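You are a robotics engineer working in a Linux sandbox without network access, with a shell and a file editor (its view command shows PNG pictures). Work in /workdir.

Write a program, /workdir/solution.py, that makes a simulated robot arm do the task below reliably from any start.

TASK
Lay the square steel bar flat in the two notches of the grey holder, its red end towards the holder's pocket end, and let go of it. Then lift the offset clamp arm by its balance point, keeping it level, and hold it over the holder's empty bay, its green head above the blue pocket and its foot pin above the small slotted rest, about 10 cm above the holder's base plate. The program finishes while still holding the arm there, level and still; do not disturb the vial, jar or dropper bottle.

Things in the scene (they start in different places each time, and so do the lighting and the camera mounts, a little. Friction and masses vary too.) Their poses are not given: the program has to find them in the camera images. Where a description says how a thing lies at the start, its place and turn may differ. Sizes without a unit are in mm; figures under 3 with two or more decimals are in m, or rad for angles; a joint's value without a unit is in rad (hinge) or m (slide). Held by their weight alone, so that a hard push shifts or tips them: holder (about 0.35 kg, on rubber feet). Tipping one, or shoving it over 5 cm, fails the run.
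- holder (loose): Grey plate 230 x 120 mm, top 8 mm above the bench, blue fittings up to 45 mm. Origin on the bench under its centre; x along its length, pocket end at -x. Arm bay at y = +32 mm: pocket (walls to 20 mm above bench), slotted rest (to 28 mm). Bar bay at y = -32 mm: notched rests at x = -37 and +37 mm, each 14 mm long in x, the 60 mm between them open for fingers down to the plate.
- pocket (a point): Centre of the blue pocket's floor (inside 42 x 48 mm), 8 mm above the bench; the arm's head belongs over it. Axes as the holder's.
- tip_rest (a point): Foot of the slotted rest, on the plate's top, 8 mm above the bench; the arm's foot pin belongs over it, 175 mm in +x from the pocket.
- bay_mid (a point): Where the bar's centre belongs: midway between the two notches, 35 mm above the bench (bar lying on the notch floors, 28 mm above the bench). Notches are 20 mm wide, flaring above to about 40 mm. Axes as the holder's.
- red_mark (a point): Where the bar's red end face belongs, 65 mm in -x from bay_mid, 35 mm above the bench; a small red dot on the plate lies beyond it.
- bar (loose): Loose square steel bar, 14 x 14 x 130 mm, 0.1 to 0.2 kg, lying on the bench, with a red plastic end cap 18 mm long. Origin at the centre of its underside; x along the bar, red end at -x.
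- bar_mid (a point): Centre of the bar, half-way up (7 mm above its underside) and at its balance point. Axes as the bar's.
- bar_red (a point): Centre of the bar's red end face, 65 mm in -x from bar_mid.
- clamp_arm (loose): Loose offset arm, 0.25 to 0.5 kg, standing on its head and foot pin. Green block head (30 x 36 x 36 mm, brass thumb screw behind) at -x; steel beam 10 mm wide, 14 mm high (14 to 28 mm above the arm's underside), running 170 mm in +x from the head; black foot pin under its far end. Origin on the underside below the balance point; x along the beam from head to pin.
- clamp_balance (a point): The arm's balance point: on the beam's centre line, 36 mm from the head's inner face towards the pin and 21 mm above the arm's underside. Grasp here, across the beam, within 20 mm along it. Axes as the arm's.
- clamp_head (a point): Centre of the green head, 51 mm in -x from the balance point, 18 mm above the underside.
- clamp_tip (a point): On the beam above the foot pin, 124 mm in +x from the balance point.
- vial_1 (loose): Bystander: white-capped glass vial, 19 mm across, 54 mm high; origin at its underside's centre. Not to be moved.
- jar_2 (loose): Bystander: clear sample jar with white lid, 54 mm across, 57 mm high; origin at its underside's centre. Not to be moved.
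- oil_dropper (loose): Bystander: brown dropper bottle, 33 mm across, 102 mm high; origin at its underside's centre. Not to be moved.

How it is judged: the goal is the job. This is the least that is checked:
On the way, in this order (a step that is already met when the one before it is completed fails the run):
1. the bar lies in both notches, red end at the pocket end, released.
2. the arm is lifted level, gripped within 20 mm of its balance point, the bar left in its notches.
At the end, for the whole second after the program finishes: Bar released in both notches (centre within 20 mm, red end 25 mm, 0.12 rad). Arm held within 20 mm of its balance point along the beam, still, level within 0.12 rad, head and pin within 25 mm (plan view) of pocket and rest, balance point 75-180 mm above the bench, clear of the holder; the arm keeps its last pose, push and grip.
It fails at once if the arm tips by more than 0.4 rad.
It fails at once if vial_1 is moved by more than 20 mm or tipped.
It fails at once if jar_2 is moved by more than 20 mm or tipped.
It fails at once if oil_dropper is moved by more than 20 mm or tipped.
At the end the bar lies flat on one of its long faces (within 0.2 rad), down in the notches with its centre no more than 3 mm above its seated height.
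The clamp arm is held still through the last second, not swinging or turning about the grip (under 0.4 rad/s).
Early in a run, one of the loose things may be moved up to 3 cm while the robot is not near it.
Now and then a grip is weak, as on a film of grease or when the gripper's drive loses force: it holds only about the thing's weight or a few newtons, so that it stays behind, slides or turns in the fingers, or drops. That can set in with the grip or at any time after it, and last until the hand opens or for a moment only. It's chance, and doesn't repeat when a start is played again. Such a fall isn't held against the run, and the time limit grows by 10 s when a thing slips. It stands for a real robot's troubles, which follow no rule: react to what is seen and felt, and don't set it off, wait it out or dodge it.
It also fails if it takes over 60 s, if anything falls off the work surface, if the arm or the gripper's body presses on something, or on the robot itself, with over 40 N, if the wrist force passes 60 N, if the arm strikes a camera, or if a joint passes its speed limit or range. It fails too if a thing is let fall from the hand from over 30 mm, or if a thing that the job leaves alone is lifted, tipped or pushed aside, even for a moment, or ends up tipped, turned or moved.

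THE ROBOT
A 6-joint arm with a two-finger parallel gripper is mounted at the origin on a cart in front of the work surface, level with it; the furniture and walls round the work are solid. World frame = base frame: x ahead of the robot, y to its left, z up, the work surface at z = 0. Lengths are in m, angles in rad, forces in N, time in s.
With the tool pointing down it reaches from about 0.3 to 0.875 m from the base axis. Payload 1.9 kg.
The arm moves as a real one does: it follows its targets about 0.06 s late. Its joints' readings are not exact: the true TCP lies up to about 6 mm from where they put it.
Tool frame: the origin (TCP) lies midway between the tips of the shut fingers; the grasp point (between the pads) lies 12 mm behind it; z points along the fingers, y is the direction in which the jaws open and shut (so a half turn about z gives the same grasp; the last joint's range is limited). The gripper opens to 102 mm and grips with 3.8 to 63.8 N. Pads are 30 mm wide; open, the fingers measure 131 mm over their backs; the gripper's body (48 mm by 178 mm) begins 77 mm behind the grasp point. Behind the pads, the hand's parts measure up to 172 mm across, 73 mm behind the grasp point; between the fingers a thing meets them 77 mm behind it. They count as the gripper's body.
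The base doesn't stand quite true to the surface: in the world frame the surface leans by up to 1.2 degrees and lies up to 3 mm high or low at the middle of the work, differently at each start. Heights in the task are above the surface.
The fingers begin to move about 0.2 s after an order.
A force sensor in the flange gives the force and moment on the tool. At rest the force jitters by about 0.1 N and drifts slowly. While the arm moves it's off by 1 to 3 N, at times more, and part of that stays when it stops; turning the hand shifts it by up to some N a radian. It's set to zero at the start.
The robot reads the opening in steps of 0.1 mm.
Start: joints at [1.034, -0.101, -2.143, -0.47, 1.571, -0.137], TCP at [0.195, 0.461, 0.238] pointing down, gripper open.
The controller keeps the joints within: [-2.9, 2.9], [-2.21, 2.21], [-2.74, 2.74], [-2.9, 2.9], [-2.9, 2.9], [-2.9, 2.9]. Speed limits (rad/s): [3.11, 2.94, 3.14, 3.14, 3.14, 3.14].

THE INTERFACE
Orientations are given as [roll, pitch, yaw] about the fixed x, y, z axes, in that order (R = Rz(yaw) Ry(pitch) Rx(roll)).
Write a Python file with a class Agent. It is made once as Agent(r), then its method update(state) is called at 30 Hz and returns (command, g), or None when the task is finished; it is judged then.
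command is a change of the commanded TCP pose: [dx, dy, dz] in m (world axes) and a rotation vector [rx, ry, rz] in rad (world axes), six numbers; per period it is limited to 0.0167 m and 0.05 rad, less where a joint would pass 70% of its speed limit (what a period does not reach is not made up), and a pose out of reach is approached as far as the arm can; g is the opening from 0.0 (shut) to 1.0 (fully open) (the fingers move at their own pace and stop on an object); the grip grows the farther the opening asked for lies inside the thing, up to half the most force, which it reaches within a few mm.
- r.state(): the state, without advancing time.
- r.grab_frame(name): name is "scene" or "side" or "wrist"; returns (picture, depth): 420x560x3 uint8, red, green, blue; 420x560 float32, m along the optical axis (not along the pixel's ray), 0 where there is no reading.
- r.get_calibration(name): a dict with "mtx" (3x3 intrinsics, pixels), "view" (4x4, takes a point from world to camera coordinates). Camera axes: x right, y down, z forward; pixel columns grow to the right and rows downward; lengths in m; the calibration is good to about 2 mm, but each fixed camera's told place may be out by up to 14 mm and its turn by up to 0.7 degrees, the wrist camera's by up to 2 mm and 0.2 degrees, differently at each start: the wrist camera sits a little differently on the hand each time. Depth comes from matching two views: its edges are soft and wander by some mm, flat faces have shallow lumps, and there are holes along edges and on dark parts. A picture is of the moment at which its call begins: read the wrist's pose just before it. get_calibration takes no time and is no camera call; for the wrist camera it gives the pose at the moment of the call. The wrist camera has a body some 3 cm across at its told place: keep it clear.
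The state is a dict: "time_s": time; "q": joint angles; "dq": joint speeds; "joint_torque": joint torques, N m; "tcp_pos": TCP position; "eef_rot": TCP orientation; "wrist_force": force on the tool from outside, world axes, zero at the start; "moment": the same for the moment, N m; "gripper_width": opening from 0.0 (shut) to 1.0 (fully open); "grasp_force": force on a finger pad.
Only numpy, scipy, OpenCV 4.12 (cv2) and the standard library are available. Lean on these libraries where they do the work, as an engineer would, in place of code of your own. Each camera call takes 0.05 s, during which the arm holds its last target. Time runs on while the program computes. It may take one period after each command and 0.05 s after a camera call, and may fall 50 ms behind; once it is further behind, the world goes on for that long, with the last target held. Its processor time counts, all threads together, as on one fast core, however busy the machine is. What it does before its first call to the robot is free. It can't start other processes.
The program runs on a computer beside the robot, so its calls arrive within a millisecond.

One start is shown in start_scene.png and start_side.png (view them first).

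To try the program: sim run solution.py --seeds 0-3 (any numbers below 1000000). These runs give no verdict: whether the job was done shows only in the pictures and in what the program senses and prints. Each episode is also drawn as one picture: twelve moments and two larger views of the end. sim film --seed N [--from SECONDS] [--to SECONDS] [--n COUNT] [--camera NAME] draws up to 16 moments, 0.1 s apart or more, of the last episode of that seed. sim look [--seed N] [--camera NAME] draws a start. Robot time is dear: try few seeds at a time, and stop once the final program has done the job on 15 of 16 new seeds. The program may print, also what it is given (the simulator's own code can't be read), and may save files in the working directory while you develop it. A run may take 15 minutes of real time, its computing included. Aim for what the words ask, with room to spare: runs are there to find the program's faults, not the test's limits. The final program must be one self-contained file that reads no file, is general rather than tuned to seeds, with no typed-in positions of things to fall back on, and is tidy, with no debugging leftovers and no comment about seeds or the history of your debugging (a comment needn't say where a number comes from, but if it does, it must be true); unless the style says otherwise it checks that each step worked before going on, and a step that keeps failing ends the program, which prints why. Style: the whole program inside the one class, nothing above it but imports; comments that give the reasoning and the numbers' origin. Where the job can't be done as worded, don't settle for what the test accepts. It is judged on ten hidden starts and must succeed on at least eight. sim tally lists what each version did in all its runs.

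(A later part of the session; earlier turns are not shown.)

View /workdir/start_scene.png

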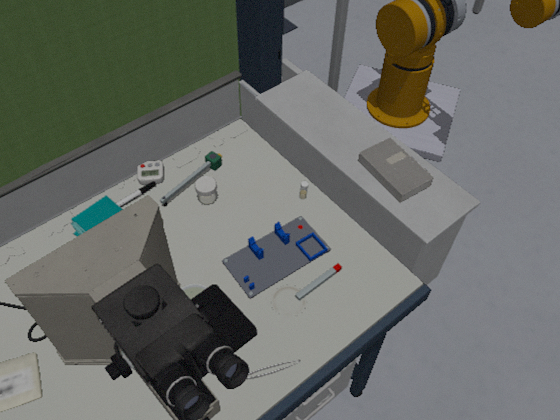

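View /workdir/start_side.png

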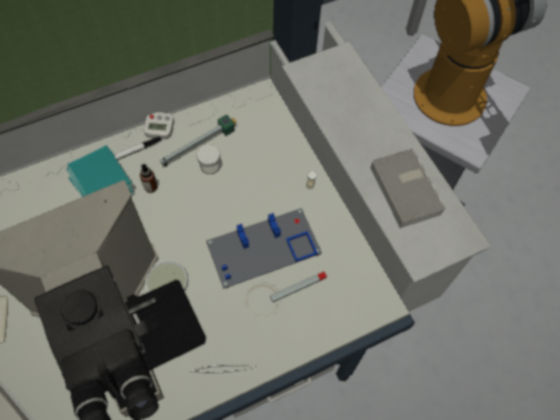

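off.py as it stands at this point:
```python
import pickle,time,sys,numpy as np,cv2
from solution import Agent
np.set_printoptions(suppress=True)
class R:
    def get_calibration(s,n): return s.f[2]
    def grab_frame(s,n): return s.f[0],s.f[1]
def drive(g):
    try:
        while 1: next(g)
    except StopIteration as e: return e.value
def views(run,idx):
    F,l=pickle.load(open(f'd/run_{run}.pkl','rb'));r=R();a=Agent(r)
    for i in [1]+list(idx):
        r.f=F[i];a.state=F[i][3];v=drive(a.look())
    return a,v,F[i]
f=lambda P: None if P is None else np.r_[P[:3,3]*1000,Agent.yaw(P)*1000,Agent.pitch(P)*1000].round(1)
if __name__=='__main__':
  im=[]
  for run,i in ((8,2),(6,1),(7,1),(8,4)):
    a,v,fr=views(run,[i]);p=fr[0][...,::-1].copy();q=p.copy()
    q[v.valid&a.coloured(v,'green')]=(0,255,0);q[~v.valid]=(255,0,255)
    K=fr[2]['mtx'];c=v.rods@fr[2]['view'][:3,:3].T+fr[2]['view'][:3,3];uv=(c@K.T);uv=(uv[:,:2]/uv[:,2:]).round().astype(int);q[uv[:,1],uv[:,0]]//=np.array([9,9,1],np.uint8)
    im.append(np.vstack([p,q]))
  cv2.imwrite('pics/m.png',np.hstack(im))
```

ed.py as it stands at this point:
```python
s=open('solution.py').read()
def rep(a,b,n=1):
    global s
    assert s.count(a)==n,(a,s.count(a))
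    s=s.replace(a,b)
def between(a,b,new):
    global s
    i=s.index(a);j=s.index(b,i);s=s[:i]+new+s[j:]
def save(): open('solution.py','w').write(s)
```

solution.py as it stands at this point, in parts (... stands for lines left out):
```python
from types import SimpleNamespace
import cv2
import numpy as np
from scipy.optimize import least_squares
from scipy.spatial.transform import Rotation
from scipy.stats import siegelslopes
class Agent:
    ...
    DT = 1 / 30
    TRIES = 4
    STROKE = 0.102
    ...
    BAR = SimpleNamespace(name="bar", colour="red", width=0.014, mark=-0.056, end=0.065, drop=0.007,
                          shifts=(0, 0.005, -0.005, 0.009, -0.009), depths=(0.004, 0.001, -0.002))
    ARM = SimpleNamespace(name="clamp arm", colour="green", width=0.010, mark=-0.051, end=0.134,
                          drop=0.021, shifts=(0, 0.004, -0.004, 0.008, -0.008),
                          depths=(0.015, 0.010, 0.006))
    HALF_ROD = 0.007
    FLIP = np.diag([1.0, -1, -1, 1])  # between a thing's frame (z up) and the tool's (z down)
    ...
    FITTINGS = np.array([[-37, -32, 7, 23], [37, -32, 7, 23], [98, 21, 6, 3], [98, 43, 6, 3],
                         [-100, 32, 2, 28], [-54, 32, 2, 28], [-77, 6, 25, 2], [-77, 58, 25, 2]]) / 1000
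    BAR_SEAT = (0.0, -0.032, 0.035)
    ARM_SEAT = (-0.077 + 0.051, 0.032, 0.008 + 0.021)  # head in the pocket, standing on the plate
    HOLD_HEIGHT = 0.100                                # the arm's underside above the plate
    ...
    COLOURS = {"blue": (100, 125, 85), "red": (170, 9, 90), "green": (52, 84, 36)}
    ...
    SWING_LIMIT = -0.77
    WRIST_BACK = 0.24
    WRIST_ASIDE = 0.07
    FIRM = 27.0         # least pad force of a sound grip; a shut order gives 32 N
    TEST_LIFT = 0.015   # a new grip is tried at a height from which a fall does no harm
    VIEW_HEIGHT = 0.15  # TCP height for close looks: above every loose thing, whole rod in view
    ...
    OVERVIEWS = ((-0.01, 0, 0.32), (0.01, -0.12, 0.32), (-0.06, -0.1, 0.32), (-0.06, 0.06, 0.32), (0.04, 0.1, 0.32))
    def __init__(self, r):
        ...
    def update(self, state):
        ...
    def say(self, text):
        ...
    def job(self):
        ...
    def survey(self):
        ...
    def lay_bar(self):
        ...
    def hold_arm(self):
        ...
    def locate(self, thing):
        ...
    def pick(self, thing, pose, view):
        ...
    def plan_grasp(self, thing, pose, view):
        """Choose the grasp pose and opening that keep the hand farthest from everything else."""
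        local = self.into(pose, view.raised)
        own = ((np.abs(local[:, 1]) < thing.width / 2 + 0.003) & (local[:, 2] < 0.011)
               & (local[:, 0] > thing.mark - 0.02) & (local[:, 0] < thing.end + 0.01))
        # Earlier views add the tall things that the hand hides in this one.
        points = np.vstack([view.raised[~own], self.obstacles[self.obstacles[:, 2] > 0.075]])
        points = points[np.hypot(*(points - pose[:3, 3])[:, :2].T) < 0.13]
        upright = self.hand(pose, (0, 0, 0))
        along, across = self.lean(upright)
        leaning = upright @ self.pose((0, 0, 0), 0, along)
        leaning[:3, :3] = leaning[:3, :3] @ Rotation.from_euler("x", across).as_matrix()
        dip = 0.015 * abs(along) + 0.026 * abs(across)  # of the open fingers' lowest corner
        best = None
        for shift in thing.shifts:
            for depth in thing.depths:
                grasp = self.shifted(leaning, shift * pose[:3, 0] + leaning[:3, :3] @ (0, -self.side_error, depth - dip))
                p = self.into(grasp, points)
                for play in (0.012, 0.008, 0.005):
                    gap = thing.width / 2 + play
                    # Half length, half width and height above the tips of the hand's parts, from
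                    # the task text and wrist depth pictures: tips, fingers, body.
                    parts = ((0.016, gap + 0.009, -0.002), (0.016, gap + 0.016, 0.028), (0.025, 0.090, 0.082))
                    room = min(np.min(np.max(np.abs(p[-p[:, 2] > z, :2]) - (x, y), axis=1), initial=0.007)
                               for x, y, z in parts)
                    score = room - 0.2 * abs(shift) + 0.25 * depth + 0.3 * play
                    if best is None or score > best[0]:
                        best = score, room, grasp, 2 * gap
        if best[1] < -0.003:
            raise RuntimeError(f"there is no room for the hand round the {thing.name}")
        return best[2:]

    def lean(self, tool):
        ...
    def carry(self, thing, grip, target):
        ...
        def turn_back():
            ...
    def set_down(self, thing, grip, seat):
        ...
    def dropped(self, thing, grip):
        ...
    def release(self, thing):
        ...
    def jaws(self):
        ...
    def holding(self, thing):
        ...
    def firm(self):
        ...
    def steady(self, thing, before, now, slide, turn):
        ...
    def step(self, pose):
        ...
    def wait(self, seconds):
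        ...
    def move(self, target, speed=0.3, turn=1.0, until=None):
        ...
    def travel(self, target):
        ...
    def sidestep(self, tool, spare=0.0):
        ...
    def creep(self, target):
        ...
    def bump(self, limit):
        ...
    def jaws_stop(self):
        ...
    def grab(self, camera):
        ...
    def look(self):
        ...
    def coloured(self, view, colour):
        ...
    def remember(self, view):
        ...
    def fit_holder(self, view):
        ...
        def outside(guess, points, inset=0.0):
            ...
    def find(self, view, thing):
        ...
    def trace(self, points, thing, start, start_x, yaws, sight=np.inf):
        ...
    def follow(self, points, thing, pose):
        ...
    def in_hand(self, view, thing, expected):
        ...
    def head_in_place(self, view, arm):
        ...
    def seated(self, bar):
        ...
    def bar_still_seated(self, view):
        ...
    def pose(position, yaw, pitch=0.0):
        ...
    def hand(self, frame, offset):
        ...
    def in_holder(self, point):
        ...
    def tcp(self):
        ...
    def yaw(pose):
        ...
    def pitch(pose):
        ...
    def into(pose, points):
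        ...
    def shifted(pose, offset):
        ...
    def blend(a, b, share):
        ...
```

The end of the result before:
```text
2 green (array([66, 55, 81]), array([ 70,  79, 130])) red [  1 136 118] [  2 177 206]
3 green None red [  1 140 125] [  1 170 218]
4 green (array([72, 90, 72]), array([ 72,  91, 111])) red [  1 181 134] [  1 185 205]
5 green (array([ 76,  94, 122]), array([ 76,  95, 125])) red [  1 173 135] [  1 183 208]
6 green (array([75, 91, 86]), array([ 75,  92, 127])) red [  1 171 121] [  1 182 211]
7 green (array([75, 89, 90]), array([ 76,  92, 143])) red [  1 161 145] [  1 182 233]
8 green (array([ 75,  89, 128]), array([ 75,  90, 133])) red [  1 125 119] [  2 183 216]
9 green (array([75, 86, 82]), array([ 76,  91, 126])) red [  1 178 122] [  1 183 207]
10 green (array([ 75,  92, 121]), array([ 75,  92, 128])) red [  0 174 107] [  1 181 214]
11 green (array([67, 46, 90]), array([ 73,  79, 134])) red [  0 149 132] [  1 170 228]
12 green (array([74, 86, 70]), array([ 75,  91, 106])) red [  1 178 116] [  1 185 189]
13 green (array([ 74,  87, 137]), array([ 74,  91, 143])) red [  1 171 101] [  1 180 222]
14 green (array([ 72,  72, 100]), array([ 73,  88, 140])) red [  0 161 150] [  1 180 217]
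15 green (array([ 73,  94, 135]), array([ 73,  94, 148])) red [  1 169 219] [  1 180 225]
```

```bash
cd /workdir; python3 - <<'E'
from off import *
for run in range(2,16):
    F,l=pickle.load(open(f'd/run_{run}.pkl','rb'));r=R();a=Agent(r);B=[];Pl=[];Bl=[]
    for fr in F[1:]:
        r.f=fr;a.state=fr[3];v=drive(a.look());P=a.find(v,a.ARM);ok=a.fit_holder(v)
        if P is not None:
            q=a.into(P,v.points);m=v.solid&(abs(q[...,0]-.04)<.065)&(abs(q[...,1])<.004)&(q[...,2]>0);B.append(v.hsv[m])
        if ok:
            q=a.into(a.holder,v.points);m=v.solid&(abs(q[...,0]-.01)<.05)&(abs(q[...,1]-.03)<.02)&(q[...,2]<.011);Pl.append(v.hsv[m])
            m=v.solid&(abs(abs(q[...,0])-.037)<.004)&(abs(abs(q[...,1]+.032)-.016)<.003)&(q[...,2]>.03)&(q[...,2]<.047)
            if m.sum()>5:Bl.append(np.percentile(v.hsv[m][:,1],20))
    f=lambda X:(int(np.median(np.vstack(X)[:,0])),int(np.percentile(np.vstack(X)[:,1],98))) if X else None
    print(run,'beam',f(B),'plate',f(Pl),'blue min',min(Bl))
E
cat solution.py; awk 'length>120' solution.py
```

```text
2 beam (35, 10) plate (90, 6) blue min 113.0
3 beam None plate (90, 6) blue min 172.0
4 beam (150, 6) plate (150, 8) blue min 169.0
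5 beam (101, 16) plate (101, 19) blue min 174.0
6 beam (85, 15) plate (93, 21) blue min 177.0
7 beam (102, 17) plate (116, 14) blue min 169.0
8 beam (60, 8) plate (90, 7) blue min 125.6000000000001
9 beam (100, 5) plate (108, 17) blue min 171.0
10 beam (70, 8) plate (30, 7) blue min 167.0
11 beam (75, 7) plate (96, 9) blue min 106.0
12 beam (60, 10) plate (15, 8) blue min 170.2
13 beam (150, 5) plate (113, 10) blue min 158.0
14 beam (125, 12) plate (111, 17) blue min 134.0
15 beam (160, 10) plate (45, 9) blue min 171.0
from types import SimpleNamespace

import cv2
import numpy as np
from scipy.optimize import least_squares
from scipy.spatial.transform import Rotation
from scipy.stats import siegelslopes


class Agent:
    """Lays the bar in the holder's notches, then holds the clamp arm over the empty bay.

    A fixed camera only says roughly where the holder is. Everything else is measured with the
    wrist camera just before it is needed: that cancels most of the joints' error and catches
    things that were moved. The job is one generator that yields a command per control period.
    Poses are 4x4 matrices; units are m, rad, N and s.
    """

    DT = 1 / 30
    TRIES = 4
    STROKE = 0.102

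    # Both things are gripped by a rod 14 mm high. Their frames here lie on its axis at the
    # balance point, x along it. From the task text: `mark` is the x of the middle of the coloured
    # end, `end` the x of the other end, `drop` the axis' height above the underside.
    # Grasp choices, best first: `shifts` along the rod, `depths` of the fingertips below its axis.
    BAR = SimpleNamespace(name="bar", colour="red", width=0.014, mark=-0.056, end=0.065, drop=0.007,
                          shifts=(0, 0.005, -0.005, 0.009, -0.009), depths=(0.004, 0.001, -0.002))
    ARM = SimpleNamespace(name="clamp arm", colour="green", width=0.010, mark=-0.051, end=0.134,
                          drop=0.021, shifts=(0, 0.004, -0.004, 0.008, -0.008),
                          depths=(0.015, 0.010, 0.006))
    HALF_ROD = 0.007
    FLIP = np.diag([1.0, -1, -1, 1])  # between a thing's frame (z up) and the tool's (z down)

    # Blue fittings in the holder's frame as (x, y, half length, half width): two notched rests,
    # the slotted rest's two posts, four pocket walls. What the task text does not give
    # (the pocket's x, outer sizes) was measured in wrist depth pictures.
    FITTINGS = np.array([[-37, -32, 7, 23], [37, -32, 7, 23], [98, 21, 6, 3], [98, 43, 6, 3],
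                         [-100, 32, 2, 28], [-54, 32, 2, 28], [-77, 6, 25, 2], [-77, 58, 25, 2]]) / 1000
    BAR_SEAT = (0.0, -0.032, 0.035)
    ARM_SEAT = (-0.077 + 0.051, 0.032, 0.008 + 0.021)  # head in the pocket, standing on the plate
    HOLD_HEIGHT = 0.100                                # the arm's underside above the plate

    # OpenCV hue range and least saturation, set well outside the values seen in the pictures.
    COLOURS = {"blue": (100, 125, 85), "red": (170, 9, 90), "green": (52, 84, 36)}

    # A tall post stands at the bench's right; the forearm touches it with the first joint at -0.79.
    # That joint follows the wrist's centre, which lies on the tool's axis behind the TCP and to the
    # left of the arm's plane. All three were measured on the robot; the limit keeps 9 mm free.
    SWING_LIMIT = -0.77
    WRIST_BACK = 0.24
    WRIST_ASIDE = 0.07

    FIRM = 27.0         # least pad force of a sound grip; a shut order gives 32 N
    TEST_LIFT = 0.015   # a new grip is tried at a height from which a fall does no harm
    VIEW_HEIGHT = 0.15  # TCP height for close looks: above every loose thing, whole rod in view
    # TCP places over the holder for wide looks: far above the ledge between robot and bench
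    # (0.18 m in the depth pictures), each picture spanning some 0.7 m of bench.
    OVERVIEWS = ((-0.01, 0, 0.32), (0.01, -0.12, 0.32), (-0.06, -0.1, 0.32), (-0.06, 0.06, 0.32), (0.04, 0.1, 0.32))

    def __init__(self, r):
        self.r = r
        self.state = None
        self.goal = None                   # the commanded TCP pose, kept by summing the commands
        self.opening = self.STROKE
        self.bench = None                  # plane z = a x + b y + c
        self.holder = None
        self.last_seen = {}                # each thing's latest resting pose
        self.obstacles = np.empty((0, 3))  # every raised point seen so far
        self.side_error = 0.0              # where the camera sees the jaws' middle, along tool y
        self.script = self.job()

    def update(self, state):
        self.state = state
        try:
            return next(self.script), self.opening / self.STROKE
        except StopIteration:
            return None
        except RuntimeError as why:
            print(f"Stopped at {state['time_s']:.1f} s: {why}")
            return None

    def say(self, text):
        print(f"{self.state['time_s']:5.1f} s  {text}")

    # ------------------------------------------------------------------ the job

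    def job(self):
        self.goal = self.tcp()
        yield from self.survey()
        for _ in range(self.TRIES):
            # A falling arm could knock the bar out, so the bar is checked before every try.
            yield from self.lay_bar()
            if (yield from self.hold_arm()):
                self.say("done: the bar is in its notches and the arm is held over its bay")
                return
        raise RuntimeError("the clamp arm could not be held over its bay")

    def survey(self):
        """Get an overview from above the holder: bench plane, holder, bar, arm and obstacles."""
        for camera in ("scene", "side"):
            view = self.grab(camera)
            p = view.points
            blue = (view.valid & self.coloured(view, "blue") & (np.abs(p[..., 2] - 0.02) < 0.06)
                    & (np.hypot(p[..., 0], p[..., 1]) < 0.9))
            if blue.sum() > 100:
                break
        else:
            raise RuntimeError("neither fixed camera shows the holder's blue fittings")
        # The bench's frame is bluish too; the fittings are the few hundred most vivid pixels.
        vividness = view.hsv[blue, 1].astype(int) * view.hsv[blue, 2]
        x, y, _ = np.median(p[blue][np.argsort(vividness)[-300:]], axis=0)
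        # Until the holder's turn is known the hand faces away from the base, the camera foremost.
        rough = self.pose((x, y, 0), np.arctan2(y, x))
        for offset in self.OVERVIEWS:
            yield from self.travel(self.hand(rough if self.holder is None else self.holder, offset))
            view = yield from self.look()
            self.remember(view)
            self.fit_holder(view)
            for thing in (self.BAR, self.ARM):
                self.find(view, thing)
            if self.holder is not None and len(self.last_seen) == 2:
                return
        raise RuntimeError("holder, bar and clamp arm were not all found")

    def lay_bar(self):
        """Return once the camera shows the bar lying released in its notches."""
        for tries_left in range(self.TRIES, -1, -1):
            bar, view = yield from self.locate(self.BAR)
            # The holder is only trusted to be measured well from over its plate.
            if np.linalg.norm(bar[:2, 3] - self.holder[:2, 3]) < 0.07:
                self.fit_holder(view)
            if self.seated(bar):
                self.say("the bar lies in its notches")
                return
            if not tries_left:
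                raise RuntimeError("the bar could not be laid in its notches")
            grip = yield from self.pick(self.BAR, bar, view)
            if grip is None:
                continue
            # The jaws centre the bar, so any sideways offset seen is the camera mount's error.
            self.side_error = grip[1, 3]
            # Stopping 30 mm short of the notches shows them in one picture with the held bar.
            if not (yield from self.carry(self.BAR, grip, self.in_holder((-0.03, -0.032, 0.095)))):
                continue
            view = yield from self.look()
            if not self.fit_holder(view):
                yield from self.move(self.in_holder((-0.04, -0.01, 0.17)) @ np.linalg.inv(grip), speed=0.15)
                view = yield from self.look()
                if not self.fit_holder(view):
                    raise RuntimeError("the holder's notches cannot be seen")
            # A bar that has shifted in the fingers is simply placed as it now lies.
            now = self.in_hand(view, self.BAR, grip)
            yield from self.set_down(self.BAR, grip if now is None else now, self.in_holder(self.BAR_SEAT))

    def hold_arm(self):
        """One try at lifting the arm and holding it over the bay; True if it is steady there."""
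        arm, view = yield from self.locate(self.ARM)
        if abs(self.pitch(arm)) > 0.4 or not self.head_in_place(view, arm):
            raise RuntimeError("the clamp arm has fallen over and cannot be lifted level")
        grip = yield from self.pick(self.ARM, arm, view)
        if grip is None:
            return False
        hold = np.add(self.ARM_SEAT, (0, 0, self.HOLD_HEIGHT))
        if not (yield from self.carry(self.ARM, grip, self.in_holder(hold))):
            return False
        # The holder is seen best from right above it: trim the pose by that view, then look again.
        # The second look shows whether the arm is creeping in the fingers.
        view = yield from self.look()
        self.fit_holder(view)
        now = first = self.in_hand(view, self.ARM, grip)
        if self.steady(self.ARM, grip, first, 0.004, 0.05):
            yield from self.move(self.in_holder(hold) @ np.linalg.inv(first), speed=0.05, turn=0.1)
            yield from self.wait(0.2)
            view = yield from self.look()
            now = self.in_hand(view, self.ARM, grip)
            if self.steady(self.ARM, first, now, 0.001, 0.012):
                if self.bar_still_seated(view):
                    return True
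                self.say("the bar is no longer seen in its notches")
        self.say("setting the clamp arm down in its bay for a fresh grip")
        yield from self.set_down(self.ARM, grip if now is None else now, self.in_holder(self.ARM_SEAT))
        return False

    # ------------------------------------------------------------------ handling

    def locate(self, thing):
        """Look closely at a resting thing from above; return its pose and the view."""
        for overview in (None, *self.OVERVIEWS):
            if overview:
                self.say(f"the {thing.name} is not where it was: looking from higher up")
                yield from self.travel(self.hand(self.holder, overview))
                if self.find((yield from self.look()), thing) is None:
                    continue
            # From 10 mm beyond the balance point both ends are in the picture.
            target = self.hand(self.last_seen[thing.name], (0.01, 0, 0))
            target[2, 3] = self.VIEW_HEIGHT
            # The last joint turns 2.9 rad each way from facing away from the base, less a margin.
            if target[:2, 0] @ target[:2, 3] < np.cos(2.5) * np.linalg.norm(target[:2, 3]):
                raise RuntimeError(f"the {thing.name} lies turned too far round for the wrist")
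            yield from self.travel(target)
            view = yield from self.look()
            self.remember(view)
            found = self.find(view, thing)
            if found is not None:
                return found, view
        raise RuntimeError(f"the {thing.name} cannot be found")

    def pick(self, thing, pose, view):
        """Grip a thing and try it with a short lift. Return its pose in the hand, or None."""
        grasp, self.opening = self.plan_grasp(thing, pose, view)
        # The hand lines up, and the jaws narrow, while it is still above the bystanders.
        yield from self.move(self.shifted(grasp, (0, 0, 0.11)))
        clear = yield from self.move(self.shifted(grasp, (0, 0, 0.045)), speed=0.25, until=self.bump(10))
        # A last look from close by refines the pose, and shows if the thing was moved meanwhile.
        view = yield from self.look()
        now = self.follow(view.rods, thing, pose)
        if (now is None or np.linalg.norm(now[:3, 3] - pose[:3, 3]) > 0.005
                or (thing is self.ARM and not self.head_in_place(view, now))):
            self.say(f"the {thing.name} has moved: looking again")
            return None
        grasp = self.shifted(grasp, now[:3, 3] - pose[:3, 3])
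        # The arm overshoots quick moves by some 4 mm, so the last stretch is always crept.
        if not (clear and (yield from self.move(self.shifted(grasp, (0, 0, 0.010)), speed=0.1,
                                                until=self.bump(10)))):
            self.say(f"bumped into something above the {thing.name}")
            return None
        if (yield from self.creep(grasp)):
            yield from self.move(self.shifted(self.goal, (0, 0, 0.0015)))
        expected = np.linalg.inv(self.tcp()) @ now
        self.opening = 0.0
        yield from self.jaws_stop()
        if abs(self.jaws() - thing.width) > 0.003 or not self.firm():
            self.say(f"poor grip on the {thing.name}: {self.jaws() * 1000:.1f} mm, "
                     f"{self.state['grasp_force']:.1f} N")
            yield from self.release(thing)
            return None
        down = self.goal
        yield from self.move(self.shifted(down, (0, 0, self.TEST_LIFT)), speed=0.04)
        grip = self.in_hand((yield from self.look()), thing, expected)
        if self.steady(thing, expected, grip, 0.005, 0.06):
            self.say(f"holding the {thing.name}")
            return grip
        if self.holding(thing):
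            yield from self.creep(down)
        yield from self.release(thing)
        return None

    def plan_grasp(self, thing, pose, view):
        """Choose the grasp pose and opening that keep the hand farthest from everything else."""
        local = self.into(pose, view.raised)
        own = ((np.abs(local[:, 1]) < thing.width / 2 + 0.003) & (local[:, 2] < 0.011)
               & (local[:, 0] > thing.mark - 0.02) & (local[:, 0] < thing.end + 0.01))
        # Earlier views add the tall things that the hand hides in this one.
        points = np.vstack([view.raised[~own], self.obstacles[self.obstacles[:, 2] > 0.075]])
        points = points[np.hypot(*(points - pose[:3, 3])[:, :2].T) < 0.13]
        upright = self.hand(pose, (0, 0, 0))
        along, across = self.lean(upright)
        leaning = upright @ self.pose((0, 0, 0), 0, along)
        leaning[:3, :3] = leaning[:3, :3] @ Rotation.from_euler("x", across).as_matrix()
        dip = 0.015 * abs(along) + 0.026 * abs(across)  # of the open fingers' lowest corner
        best = None
        for shift in thing.shifts:
            for depth in thing.depths:
< truncated lines 279-427 >
...st is some 1.4 times as far from the base.
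            spare -= 1.4 * wrist[2] * (self.bench[:2] @ left[:2])
        return left * max(0.0, self.WRIST_ASIDE + spare - wrist @ left)

    def creep(self, target):
        """Descend slowly to a pose, steering out the servo's error. True if it touched first."""
        yield from self.wait(0.25)
        rest = self.state["wrist_force"][2]
        for _ in range(150):
            error = target[:3, 3] - self.state["tcp_pos"]
            if self.state["wrist_force"][2] - rest > 4.0:  # above the sensor's 1 to 3 N in motion
                return True
            if error[2] > -0.0005:
                break
            speed = np.clip(-4 * error[2], 0.008, 0.035)
            yield self.step(self.shifted(self.goal, np.r_[0.08 * error[:2], -speed * self.DT]))
        return False

    def bump(self, limit):
        """A test for a push on the hand of over `limit` N since now."""
        rest = self.state["wrist_force"].copy()
        return lambda: np.linalg.norm(self.state["wrist_force"] - rest) > limit

    def jaws_stop(self):
        yield from self.wait(0.35)  # the fingers start 0.2 s after an order
        for _ in range(20):
            before = self.jaws(), self.state["grasp_force"]
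            yield from self.wait(0.1)
            if abs(self.jaws() - before[0]) < 0.0003 and abs(self.state["grasp_force"] - before[1]) < 2:
                return

    # ------------------------------------------------------------------ seeing

    def grab(self, camera):
        """A colour picture with a world point for each pixel."""
        calibration = self.r.get_calibration(camera)
        picture, depth = self.r.grab_frame(camera)
        depth = cv2.medianBlur(depth, 3)  # fills one-pixel holes
        k = calibration["mtx"]
        v, u = np.indices(depth.shape)
        rays = np.dstack([(u - k[0, 2]) / k[0, 0], (v - k[1, 2]) / k[1, 1], np.ones(depth.shape)])
        return SimpleNamespace(hsv=cv2.cvtColor(picture, cv2.COLOR_RGB2HSV), depth=depth, valid=depth > 0,
                               points=self.into(calibration["view"], rays * depth[..., None]), focal=k[0, 0])

    def look(self):
        """Let the arm come to rest, then take a wrist view with heights above the bench."""
        yield from self.wait(0.3)
        tcp = self.tcp()
        view = self.grab("wrist")
        view.tcp = tcp
        x, y, z = np.abs(self.into(tcp, view.points) - (0, 0, -0.1)).transpose(2, 0, 1)
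        hand = view.valid & (z < 0.102) & (x < np.where(z < 0.03, 0.05, 0.019)) & (y < 0.1)
        view.valid &= cv2.dilate(hand.astype(np.uint8), np.ones((9, 9))) == 0

        # The bench plane is refitted in each view, as the joints' error varies with the pose.
        p = view.points[::5, ::5][view.valid[::5, ::5]]
        rows = np.c_[p[:, :2], np.ones(len(p))]
        first = self.bench is None
        plane = np.zeros(3) if first else self.bench
        for band in (0.025, 0.012, 0.006, 0.003, 0.002) if first else (0.004, 0.003, 0.002):
            near = np.abs(p[:, 2] - rows @ plane) < band
            if near.sum() > 500:
                plane = np.linalg.lstsq(rows[near], p[near, 2], rcond=None)[0]
        self.bench = plane
        view.height = (view.points[..., 2] - view.points[..., :2] @ plane[:2] - plane[2]).astype(np.float32)

        # Soft depth edges leave points in mid-air; `solid` keeps only surfaces facing the camera.
        step = cv2.morphologyEx(view.depth, cv2.MORPH_GRADIENT, np.ones((3, 3)))
        view.solid = view.valid & (step < 0.002 + 0.012 * view.depth)
        view.raised = view.points[::2, ::2][(view.solid & (view.height > 0.005))[::2, ::2]]

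        # Rods are what a morphological opening some 35 mm wide takes off the height picture.
        size = int(0.035 * view.focal / (tcp[2, 3] + 0.15)) | 1
        kernel = np.ones((size, size))
        ground = cv2.erode(np.where(view.valid, np.maximum(view.height, 0), 1).astype(np.float32), kernel)
        thin = view.height - cv2.dilate(np.where(ground < 1, ground, 0).astype(np.float32), kernel) > 0.007
        view.rods = view.points[view.valid & thin & ~self.coloured(view, "blue")]
        return view

    def coloured(self, view, colour):
        low, high, saturation = self.COLOURS[colour]
        hue = view.hsv[..., 0].astype(int)
        return ((hue - low) % 180 <= (high - low) % 180) & (view.hsv[..., 1] > saturation) & (view.hsv[..., 2] > 25)

    def remember(self, view):
        points = np.vstack([self.obstacles, view.raised])
        cells = np.floor(points / 0.004).astype(np.int64) @ (1 << 40, 1 << 20, 1)
        self.obstacles = points[np.unique(cells, return_index=True)[1]]

    def fit_holder(self, view):
        """Update the holder's pose from the tops of its blue fittings. False if they do not fit."""
        p = view.points[view.solid & self.coloured(view, "blue") & (view.height > 0.016) & (view.height < 0.05)]
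        if len(p) < 150:
            return False
        p = p[::len(p) // 800 + 1, :2]

        def outside(guess, points, inset=0.0):
            c, s = np.cos(guess[2]), np.sin(guess[2])
            local = (points - guess[:2]) @ np.array([[c, -s], [s, c]])
            excess = np.abs(local[:, None] - self.FITTINGS[:, :2]) - (self.FITTINGS[:, 2:] - inset)
            return np.linalg.norm(np.maximum(excess, 0), axis=2).min(axis=1)

        # Coarse search: match the fittings' plan, turned in steps, to a 2 mm map of the blue points.
        cell, reach = 0.002, 65
        known = self.holder is not None
        centre = self.holder[:2, 3] if known else np.median(p, axis=0)
        yaws = self.yaw(self.holder) + np.arange(-0.3, 0.31, 0.06) if known else np.arange(-np.pi, np.pi, 0.07)
        slack = 25 if known else 45
        edges = (np.arange(-reach - slack, reach + slack + 2) - 0.5) * cell
        blue = np.histogram2d(*(p - centre).T, bins=(edges, edges))[0].astype(np.float32)
        grid = (np.indices((2 * reach + 1,) * 2).reshape(2, -1).T - reach) * cell
        plan = np.exp(-(outside(np.zeros(3), grid) / 0.004) ** 2).reshape(2 * reach + 1, -1).astype(np.float32)
        matches = []
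        for yaw in yaws:
            turned = cv2.warpAffine(plan, cv2.getRotationMatrix2D((reach, reach), np.degrees(yaw), 1), plan.shape)
            _, score, _, (j, i) = cv2.minMaxLoc(cv2.matchTemplate(blue, turned, cv2.TM_CCORR))
            matches.append((score, *(centre + (np.array([i, j]) - slack) * cell), yaw))
        # Fine fit to slightly shrunk outlines, so that points along both edges pull it to the middle.
        fit = least_squares(outside, max(matches)[1:], args=(p, 0.0015), loss="soft_l1", f_scale=0.001,
                            x_scale=(1, 1, 10), max_nfev=25).x
        good = p[outside(fit, p) < 0.002]
        # Seeing less than both notched rests (74 mm apart) would leave the turn uncertain.
        if len(good) < 0.75 * len(p) or np.ptp(good @ (np.cos(fit[2]), np.sin(fit[2]))) < 0.065:
            return False
        self.holder = self.pose((fit[0], fit[1], self.bench @ (fit[0], fit[1], 1)), fit[2])
        return True

    def find(self, view, thing):
        """The pose of a resting thing: a blob of its colour with a rod of the right length on it."""
        mask = view.valid & self.coloured(view, thing.colour) & (view.height > 0.010) & (view.height < 0.09)
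        count, labels, stats, _ = cv2.connectedComponentsWithStats(
            cv2.morphologyEx(mask.astype(np.uint8), cv2.MORPH_CLOSE, np.ones((3, 3))))
        for label in sorted(range(1, count), key=lambda i: -stats[i, cv2.CC_STAT_AREA])[:6]:
            blob = view.points[mask & (labels == label)]
            if len(blob) < 25:
                break
            low, high = np.percentile(blob, (3, 97), axis=0)
            if np.max(high - low) > 0.07:
                continue
            mark = (low + high) / 2
            pose = self.trace(view.rods, thing, mark, thing.mark, np.arange(-np.pi, np.pi, 0.035))
            if pose is not None and np.linalg.norm(self.into(pose, mark) - (thing.mark, 0, 0.004)) < 0.018:
                self.last_seen[thing.name] = pose
                return pose
        return None

    def trace(self, points, thing, start, start_x, yaws, sight=np.inf):
        """Follow a rod from `start`, about `start_x` along it, to its plain end; return its pose.

        If that end is over `sight` away, `start_x` is taken on trust."""
        length = min(thing.end - start_x, sight)
        p = points - start
        distance = np.hypot(p[:, 0], p[:, 1])
        p = p[(distance > 0.022) & (distance < length + 0.03) & (np.abs(p[:, 2]) < 0.02 + 0.6 * distance)]
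        if len(p) < 60:
            return None
        # Direction: the ray from the start along which most 4 mm stretches hold a point.
        few = p[::len(p) // 2500 + 1]
        along, across = (few[:, :2] @ np.array(axis) for axis in
                         ((np.cos(yaws), np.sin(yaws)), (-np.sin(yaws), np.cos(yaws))))
        on_ray = (np.abs(across) < 0.005) & (along > 0) & (along < length)
        votes = [len(np.unique(along[on, i] // 0.004)) + on.mean() for i, on in enumerate(on_ray.T)]
        frame = self.pose(np.zeros(3), yaws[np.argmax(votes)])
        # Refine: fit robust lines to the height and to the middle of the top face, slice by slice.
        for band in (0.014, 0.011):
            q = self.into(frame, p)
            q = q[(np.abs(q[:, 1]) < band) & (q[:, 0] > 0)]
            slices = []
            for x in np.arange(0.026, length - 0.004, 0.004):
                part = q[np.abs(q[:, 0] - x) < 0.002]
                if len(part) > 5:
                    face = part[part[:, 2] > np.sort(part[:, 2])[int(0.8 * len(part))] - 0.002]
                    slices.append((x, (face[:, 1].min() + face[:, 1].max()) / 2, np.median(face[:, 2])))
            if len(slices) < max(4, 0.5 * (length - 0.03) / 0.004):
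                return None
            x, y, z = np.transpose(slices)
            (dy, y0), (dz, z0) = siegelslopes(y, x), siegelslopes(z, x)
            frame = frame @ self.pose((0, y0, z0), np.arctan(dy), np.arctan(dz))
        if length == sight:
            return self.shifted(frame @ self.pose((-start_x, 0, -self.HALF_ROD), 0), start)
        # The end is where the top face first breaks off in the rod's last stretch.
        q = self.into(frame, p)
        x = np.sort(q[(np.abs(q[:, 1]) < thing.width / 2) & (np.abs(q[:, 2]) < 0.003) & (q[:, 0] > length - 0.025), 0])
        if len(x) < 10:
            return None
        end = x[np.argmax(np.diff(x, append=np.inf) > 0.005)]
        return self.shifted(frame @ self.pose((end - thing.end, 0, -self.HALF_ROD), 0), start)

    def follow(self, points, thing, pose):
        """Measure anew a thing expected at `pose` in or just under the hand.

        So close, the picture ends some 110 mm ahead of the fingers, short of the arm's far end."""
        return self.trace(points, thing, (pose @ (0, 0, self.HALF_ROD, 1))[:3], 0.0, np.array([self.yaw(pose)]), 0.1)

    def in_hand(self, view, thing, expected):
        """The held thing's pose in the tool frame, from the part of it ahead of the fingers."""
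        p = self.into(view.tcp, view.rods)
        pose = self.follow(view.rods[(p[:, 0] > 0) & (np.abs(p[:, 1]) < 0.016)], thing, view.tcp @ expected)
        if pose is None:
            return None
        seen = np.linalg.inv(view.tcp) @ pose
        # The pads keep the rod square to them, so its side position is read mid-way along the part seen.
        position = seen[0, 3], (seen @ (0.045, 0, 0, 1))[1], seen[2, 3]
        if np.any(np.abs(position) > (0.025, 0.006, 0.03)):
            return None
        return self.pose(position, 0, self.pitch(seen)) @ self.FLIP

    def head_in_place(self, view, arm):
        """Whether the green head's top and inner face are where a standing arm at this pose has them."""
        p = self.into(arm, view.points[view.solid & self.coloured(view, "green")])
        p = p[(np.abs(p[:, 1]) < 0.025) & (np.abs(p[:, 0] - self.ARM.mark) < 0.05)]
        if len(p) < 30:
            return False
        # Standing, the top is 15 mm above the beam's axis; lying on its side, it is 20 mm.
        return np.percentile(p[:, 2], 90) < 0.0195 and abs(np.percentile(p[:, 0], 98) + 0.036) < 0.007

    def seated(self, bar):
        """Whether the bar lies down in both notches, the right way round, well within tolerance."""
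        error = np.linalg.inv(self.in_holder(self.BAR_SEAT)) @ bar
        return (np.all(np.abs(error[:3, 3]) < (0.014, 0.009, 0.003))
                and abs(self.yaw(error)) < 0.1 and abs(self.pitch(error)) < 0.06)

    def bar_still_seated(self, view):
        """Check the bar by its middle and plain end: from over the bay a finger may hide the red one."""
        seat = self.in_holder(self.BAR_SEAT)
        bar = self.trace(view.rods, self.BAR, (seat @ (-0.03, 0, self.HALF_ROD, 1))[:3], -0.03,
                         np.array([self.yaw(seat)]))
        return bar is not None and self.seated(bar)

    # ------------------------------------------------------------------ poses

    @staticmethod
    def pose(position, yaw, pitch=0.0):
        """A frame whose x points along `yaw` and rises by `pitch`."""
        result = np.eye(4)
        result[:3, :3] = Rotation.from_euler("xyz", (0, -pitch, yaw)).as_matrix()
        result[:3, 3] = position
        return result

    def hand(self, frame, offset):
        """The tool pointing down at a point of `frame`, with its x and camera along the frame's x."""
        return self.pose((frame @ (*offset, 1))[:3], self.yaw(frame)) @ self.FLIP

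    def in_holder(self, point):
        """A frame at a point of the holder, with the holder's x, following the bench's lean."""
        yaw = self.yaw(self.holder)
        position = (self.holder @ (*point, 1))[:3]
        position[2] = self.bench @ (*position[:2], 1) + point[2]
        return self.pose(position, yaw, self.bench[:2] @ (np.cos(yaw), np.sin(yaw)))

    def tcp(self):
        result = np.eye(4)
        result[:3, :3] = Rotation.from_euler("xyz", self.state["eef_rot"]).as_matrix()
        result[:3, 3] = self.state["tcp_pos"]
        return result

    @staticmethod
    def yaw(pose):
        return np.arctan2(pose[1, 0], pose[0, 0])

    @staticmethod
    def pitch(pose):
        return np.arcsin(np.clip(pose[2, 0], -1, 1))

    @staticmethod
    def into(pose, points):
        return (points - pose[:3, 3]) @ pose[:3, :3]

    @staticmethod
    def shifted(pose, offset):
        result = pose.copy()
        result[:3, 3] += offset
        return result

    @staticmethod
    def blend(a, b, share):
        turn = Rotation.from_matrix(b[:3, :3] @ a[:3, :3].T).as_rotvec()
        result = a + share * (b - a)
        result[:3, :3] = Rotation.from_rotvec(share * turn).as_matrix() @ a[:3, :3]
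        return result
                grasp = self.shifted(leaning, shift * pose[:3, 0] + leaning[:3, :3] @ (0, -self.side_error, depth - dip))
```

```bash
cd /workdir; python3 - <<'E'
from ed import *
between("    # OpenCV hue range","\n    # A tall post",'''    # OpenCV hue range and least saturation. In the wrist pictures grey parts stay under about 20,
    # and even behind a hazy lens blue and red stay over 100 and green over 45.
    COLOURS = {"blue": (100, 125, 65), "red": (170, 9, 70), "green": (52, 86, 30)}
''')
rep('''            # A falling arm could knock the bar out, so the bar is checked before every try.
            yield from self.lay_bar()
''','''            if not self.bar_laid:
                yield from self.lay_bar()
''')
rep('''                self.say("the bar lies in its notches")
''','''                self.bar_laid = True
                self.say("the bar lies in its notches")
''')
rep('''                if self.bar_still_seated(view):
''','''                self.bar_laid = self.bar_still_seated(view)  # a falling arm may have knocked it out
                if self.bar_laid:
''')
rep('''        self.holder = None
''','''        self.holder = None
        self.bar_laid = False
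''')
rep('''                self.find(view, thing)
            if self.holder''','''                if thing.name not in self.last_seen:
                    self.find(view, thing)
            if self.holder''')
rep("# The arm overshoots quick","# The robot overshoots quick")
rep("Let the arm come to rest","Let the robot come to rest")
rep("left of the arm's plane","left of the links' plane")
rep('''                grasp = self.shifted(leaning, shift * pose[:3, 0] + leaning[:3, :3] @ (0, -self.side_error, depth - dip))
''','''                grasp = self.shifted(leaning, shift * pose[:3, 0]) @ self.pose((0, -self.side_error, depth - dip), 0)
''')
rep('''                    score = room''','''                    # Room counts up to 7 mm; beyond that a central, deep, wide-open grasp wins.
                    score = room''')
rep('''        x, y, z = np.abs(self.into(tcp''','''        # Mask the hand itself: fingers up to 0.2 m behind the TCP, and its wider body half-way up.
        x, y, z = np.abs(self.into(tcp''')
rep("fingers up to 0.2 m behind the TCP, and its wider body half-way up.","a slab round the fingers, thicker round the body 0.1 m behind the TCP.")
save()
E
sed -n 262,440p solution.py; sim run solution.py --seeds 200-203
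```

```text
        upright = self.hand(pose, (0, 0, 0))
        along, across = self.lean(upright)
        leaning = upright @ self.pose((0, 0, 0), 0, along)
        leaning[:3, :3] = leaning[:3, :3] @ Rotation.from_euler("x", across).as_matrix()
        dip = 0.015 * abs(along) + 0.026 * abs(across)  # of the open fingers' lowest corner
        best = None
        for shift in thing.shifts:
            for depth in thing.depths:
                grasp = self.shifted(leaning, shift * pose[:3, 0]) @ self.pose((0, -self.side_error, depth - dip), 0)
                p = self.into(grasp, points)
                for play in (0.012, 0.008, 0.005):
                    gap = thing.width / 2 + play
                    # Half length, half width and height above the tips of the hand's parts, from
                    # the task text and wrist depth pictures: tips, fingers, body.
                    parts = ((0.016, gap + 0.009, -0.002), (0.016, gap + 0.016, 0.028), (0.025, 0.090, 0.082))
                    room = min(np.min(np.max(np.abs(p[-p[:, 2] > z, :2]) - (x, y), axis=1), initial=0.007)
                               for x, y, z in parts)
                    # Room counts up to 7 mm; beyond that a central, deep, wide-open grasp wins.
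                    score = room - 0.2 * abs(shift) + 0.25 * depth + 0.3 * play
                    if best is None or score > best[0]:
                        best = score, room, grasp, 2 * gap
        if best[1] < -0.003:
            raise RuntimeError(f"there is no room for the hand round the {thing.name}")
        return best[2:]

    def lean(self, tool):
        """Angles by which to lean the wrist along the tool's x and y to keep clear of the post.

        Leaning along the rod leaves it level, leaning across rolls it, so the first is preferred
        eight to one; but it only helps as far as the rod points the way the wrist has to go."""
        need = tool[:3, :2].T @ self.sidestep(tool) / self.WRIST_BACK
        if not need.any():
            return 0.0, 0.0
        share = need * (8, 1)
        along, across = share * (need @ need) / (share @ need)
        if abs(along) > 0.45 or abs(across) > 0.25:
            raise RuntimeError("the post is in the way of the grasp")
        return along, across

    def carry(self, thing, grip, target):
        """Take the held thing up, across and to `target`. False if it is not in the hand after that.

        If the grip weakens in the first half of the way, the thing goes back to where it lay. In the
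        second half it goes on, but no higher, for the caller to set it down."""
        start = self.tcp() @ grip
        # It crosses some 25 mm above the highest point under its path, so that a slip is a short fall.
        top = 0.0
        for share in np.linspace(0, 1, 12):
            p = self.into(self.blend(start, target, share), self.obstacles)
            under = (np.abs(p[:, 1]) < 0.035) & (p[:, 0] > thing.mark - 0.04) & (p[:, 0] < thing.end + 0.015)
            top = np.max(self.obstacles[under, 2], initial=top)
        up, over, end = (pose @ np.linalg.inv(grip) for pose in (start, target, target))
        up[2, 3] = over[2, 3] = max(top + 0.025 + thing.drop, start[2, 3]) + up[2, 3] - start[2, 3]

        def turn_back():
            behind, ahead = (np.linalg.norm((self.goal - pose)[:2, 3]) for pose in (up, over))
            return not self.holding(thing) or (not self.firm() and behind < ahead)

        if ((yield from self.move(up, speed=0.15, until=turn_back))
                and (yield from self.move(over, speed=0.18, turn=0.7, until=turn_back))):
            yield from self.move(end, speed=0.15, until=lambda: not self.firm())
        elif self.holding(thing):
            self.say(f"the grip on the {thing.name} is giving way: putting it back")
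            up[2, 3] = self.goal[2, 3]
            yield from self.move(up, speed=0.18, turn=0.7)
            yield from self.set_down(thing, grip, self.shifted(start, (0, 0, -self.TEST_LIFT)))
            return False
        return not (yield from self.dropped(thing, grip))

    def set_down(self, thing, grip, seat):
        """Lower the held thing onto `seat` and let go of it."""
        target = seat @ np.linalg.inv(grip)
        above = self.shifted(target, (0, 0, 0.024))  # clear of the notches' 17 mm high flares
        bump = self.bump(10)
        yield from self.move(above, speed=0.12, until=lambda: bump() or not self.holding(thing))
        if not (yield from self.dropped(thing, grip)):
            self.last_seen[thing.name] = seat
            yield from self.creep(self.shifted(target, (0, 0, -0.001)))
            yield from self.release(thing)

    def dropped(self, thing, grip):
        """If the jaws have shut on nothing, note where the thing fell and let it come to rest."""
        if self.holding(thing):
            return False
        self.say(f"the {thing.name} slipped out of the hand")
        self.last_seen[thing.name] = self.tcp() @ grip
        yield from self.wait(0.4)
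        return True

    def release(self, thing):
        """Open just enough to come free without touching the neighbours, and go up."""
        self.opening = max(self.jaws(), thing.width) + 0.012
        yield from self.jaws_stop()
        yield from self.move(self.shifted(self.goal, (0, 0, 0.03)), speed=0.12)

    def jaws(self):
        return self.state["gripper_width"] * self.STROKE

    def holding(self, thing):
        return self.jaws() > thing.width - 0.003

    def firm(self):
        return self.state["grasp_force"] > self.FIRM

    def steady(self, thing, before, now, slide, turn):
        """Whether the grip is firm and the thing lies in the hand as it did before."""
        if now is None or not self.holding(thing):
            self.say(f"the {thing.name} is not seen in the hand")
            return False
        change = np.linalg.inv(before) @ now
        along, down, turned = abs(change[0, 3]), abs(change[2, 3]), abs(self.pitch(change))
        # The end of a rod is seen some 2 mm less surely than its top face.
        if along > slide + 0.002 or down > slide or turned > turn or not self.firm():
            self.say(f"weak grip on the {thing.name}: slid {np.hypot(along, down) * 1000:.1f} mm, "
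                     f"turned {turned:.3f} rad, {self.state['grasp_force']:.1f} N")
            return False
        return True

    # ------------------------------------------------------------------ motion

    def step(self, pose):
        turn = Rotation.from_matrix(pose[:3, :3] @ self.goal[:3, :3].T).as_rotvec()
        command = np.r_[pose[:3, 3] - self.goal[:3, 3], turn]
        self.goal = pose
        return command

    def wait(self, seconds):
        for _ in range(round(seconds / self.DT)):
            yield np.zeros(6)

    def move(self, target, speed=0.3, turn=1.0, until=None):
        """Go straight to a pose at the given peak speeds. False if `until` cut the move short."""
        start = self.goal
        length = np.linalg.norm(target[:3, 3] - start[:3, 3])
        angle = Rotation.from_matrix(target[:3, :3] @ start[:3, :3].T).magnitude()
        # A half cosine peaks at pi/2 times its mean speed; the root keeps it under 0.8 m/s^2.
        seconds = max(np.pi / 2 * max(length / speed, angle / turn), np.pi * np.sqrt(length / 1.6))
        steps = max(1, int(np.ceil(seconds / self.DT)))
        for i in range(1, steps + 1):
            if until is not None and until():
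                return False
            yield self.step(self.blend(start, target, (1 - np.cos(np.pi * i / steps)) / 2))
        return True

    def travel(self, target):
        """Take the open hand to a viewing pose, or as near to it as the post allows."""
        if self.goal[2, 3] < self.VIEW_HEIGHT - 0.01:
            yield from self.move(self.shifted(self.goal, (0, 0, self.VIEW_HEIGHT - self.goal[2, 3])))
        self.opening = self.STROKE
        # A view loses nothing by keeping another 10 mm away.
        yield from self.move(self.shifted(target, self.sidestep(target, 0.01)), speed=0.38)

    def sidestep(self, tool, spare=0.0):
        """How far the wrist must move from this tool pose to keep the forearm off the post."""
        left = np.array([-np.sin(self.SWING_LIMIT), np.cos(self.SWING_LIMIT), 0])
        wrist = tool[:3, 3] - self.WRIST_BACK * tool[:3, 2]
        if self.bench is not None:
            # The post leans with the bench; the wrist is some 1.4 times as far from the base.
            spare -= 1.4 * wrist[2] * (self.bench[:2] @ left[:2])
        return left * max(0.0, self.WRIST_ASIDE + spare - wrist @ left)

    def creep(self, target):
        """Descend slowly to a pose, steering out the servo's error. True if it touched first."""
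        yield from self.wait(0.25)
        rest = self.state["wrist_force"][2]
        for _ in range(150):
            error = target[:3, 3] - self.state["tcp_pos"]
            if self.state["wrist_force"][2] - rest > 4.0:  # above the sensor's 1 to 3 N in motion
                return True
            if error[2] > -0.0005:
                break
            speed = np.clip(-4 * error[2], 0.008, 0.035)
            yield self.step(self.shifted(self.goal, np.r_[0.08 * error[:2], -speed * self.DT]))
        return False

    def bump(self, limit):
        """A test for a push on the hand of over `limit` N since now."""
        rest = self.state["wrist_force"].copy()
        return lambda: np.linalg.norm(self.state["wrist_force"] - rest) > limit
seed 200: ran (36.68 s, 0.16 s of it while the program computed)
  peaks (forces smoothed over 0.04 s; joint_speed as a share of its limit): {'wrist_N': 5.24, 'joint_speed': 0.3}
  printed:
      9.3 s  weak grip on the bar: slid 0.7 mm, turned 0.004 rad, 20.5 N
     16.9 s  holding the bar
     26.2 s  the bar lies in its notches
     31.5 s  holding the clamp arm
     35.3 s  done: the bar is in its notches and the arm is held over its bay
seed 201: ran (26.67 s, 0.13 s of it while the program computed)
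  peaks (forces smoothed over 0.04 s; joint_speed as a share of its limit): {'wrist_N': 5.11, 'joint_speed': 0.3}
  printed:
      8.9 s  holding the bar
     16.2 s  the bar lies in its notches
     21.5 s  holding the clamp arm
     25.3 s  done: the bar is in its notches and the arm is held over its bay
seed 202: ran (27.85 s, 0.15 s of it while the program computed)
  peaks (forces smoothed over 0.04 s; joint_speed as a share of its limit): {'wrist_N': 5.76, 'joint_speed': 0.35}
  printed:
      9.6 s  holding the bar
     17.6 s  the bar lies in its notches
     22.9 s  holding the clamp arm
     26.5 s  done: the bar is in its notches and the arm is held over its bay
seed 203: ran (29.09 s, 0.14 s of it while the program computed)
  peaks (forces smoothed over 0.04 s; joint_speed as a share of its limit): {'wrist_N': 5.85, 'joint_speed': 0.27}
  printed:
     10.3 s  holding the bar
     17.4 s  the bar lies in its notches
     23.0 s  holding the clamp arm
     27.7 s  done: the bar is in its notches and the arm is held over its bay
seed 200 drawn, picture: /workdir/pics/film_23_200.png
seed 201 drawn, picture: /workdir/pics/film_23_201.png
seed 202 drawn, picture: /workdir/pics/film_23_202.png
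seed 203 drawn, picture: /workdir/pics/film_23_203.png
4 run
```

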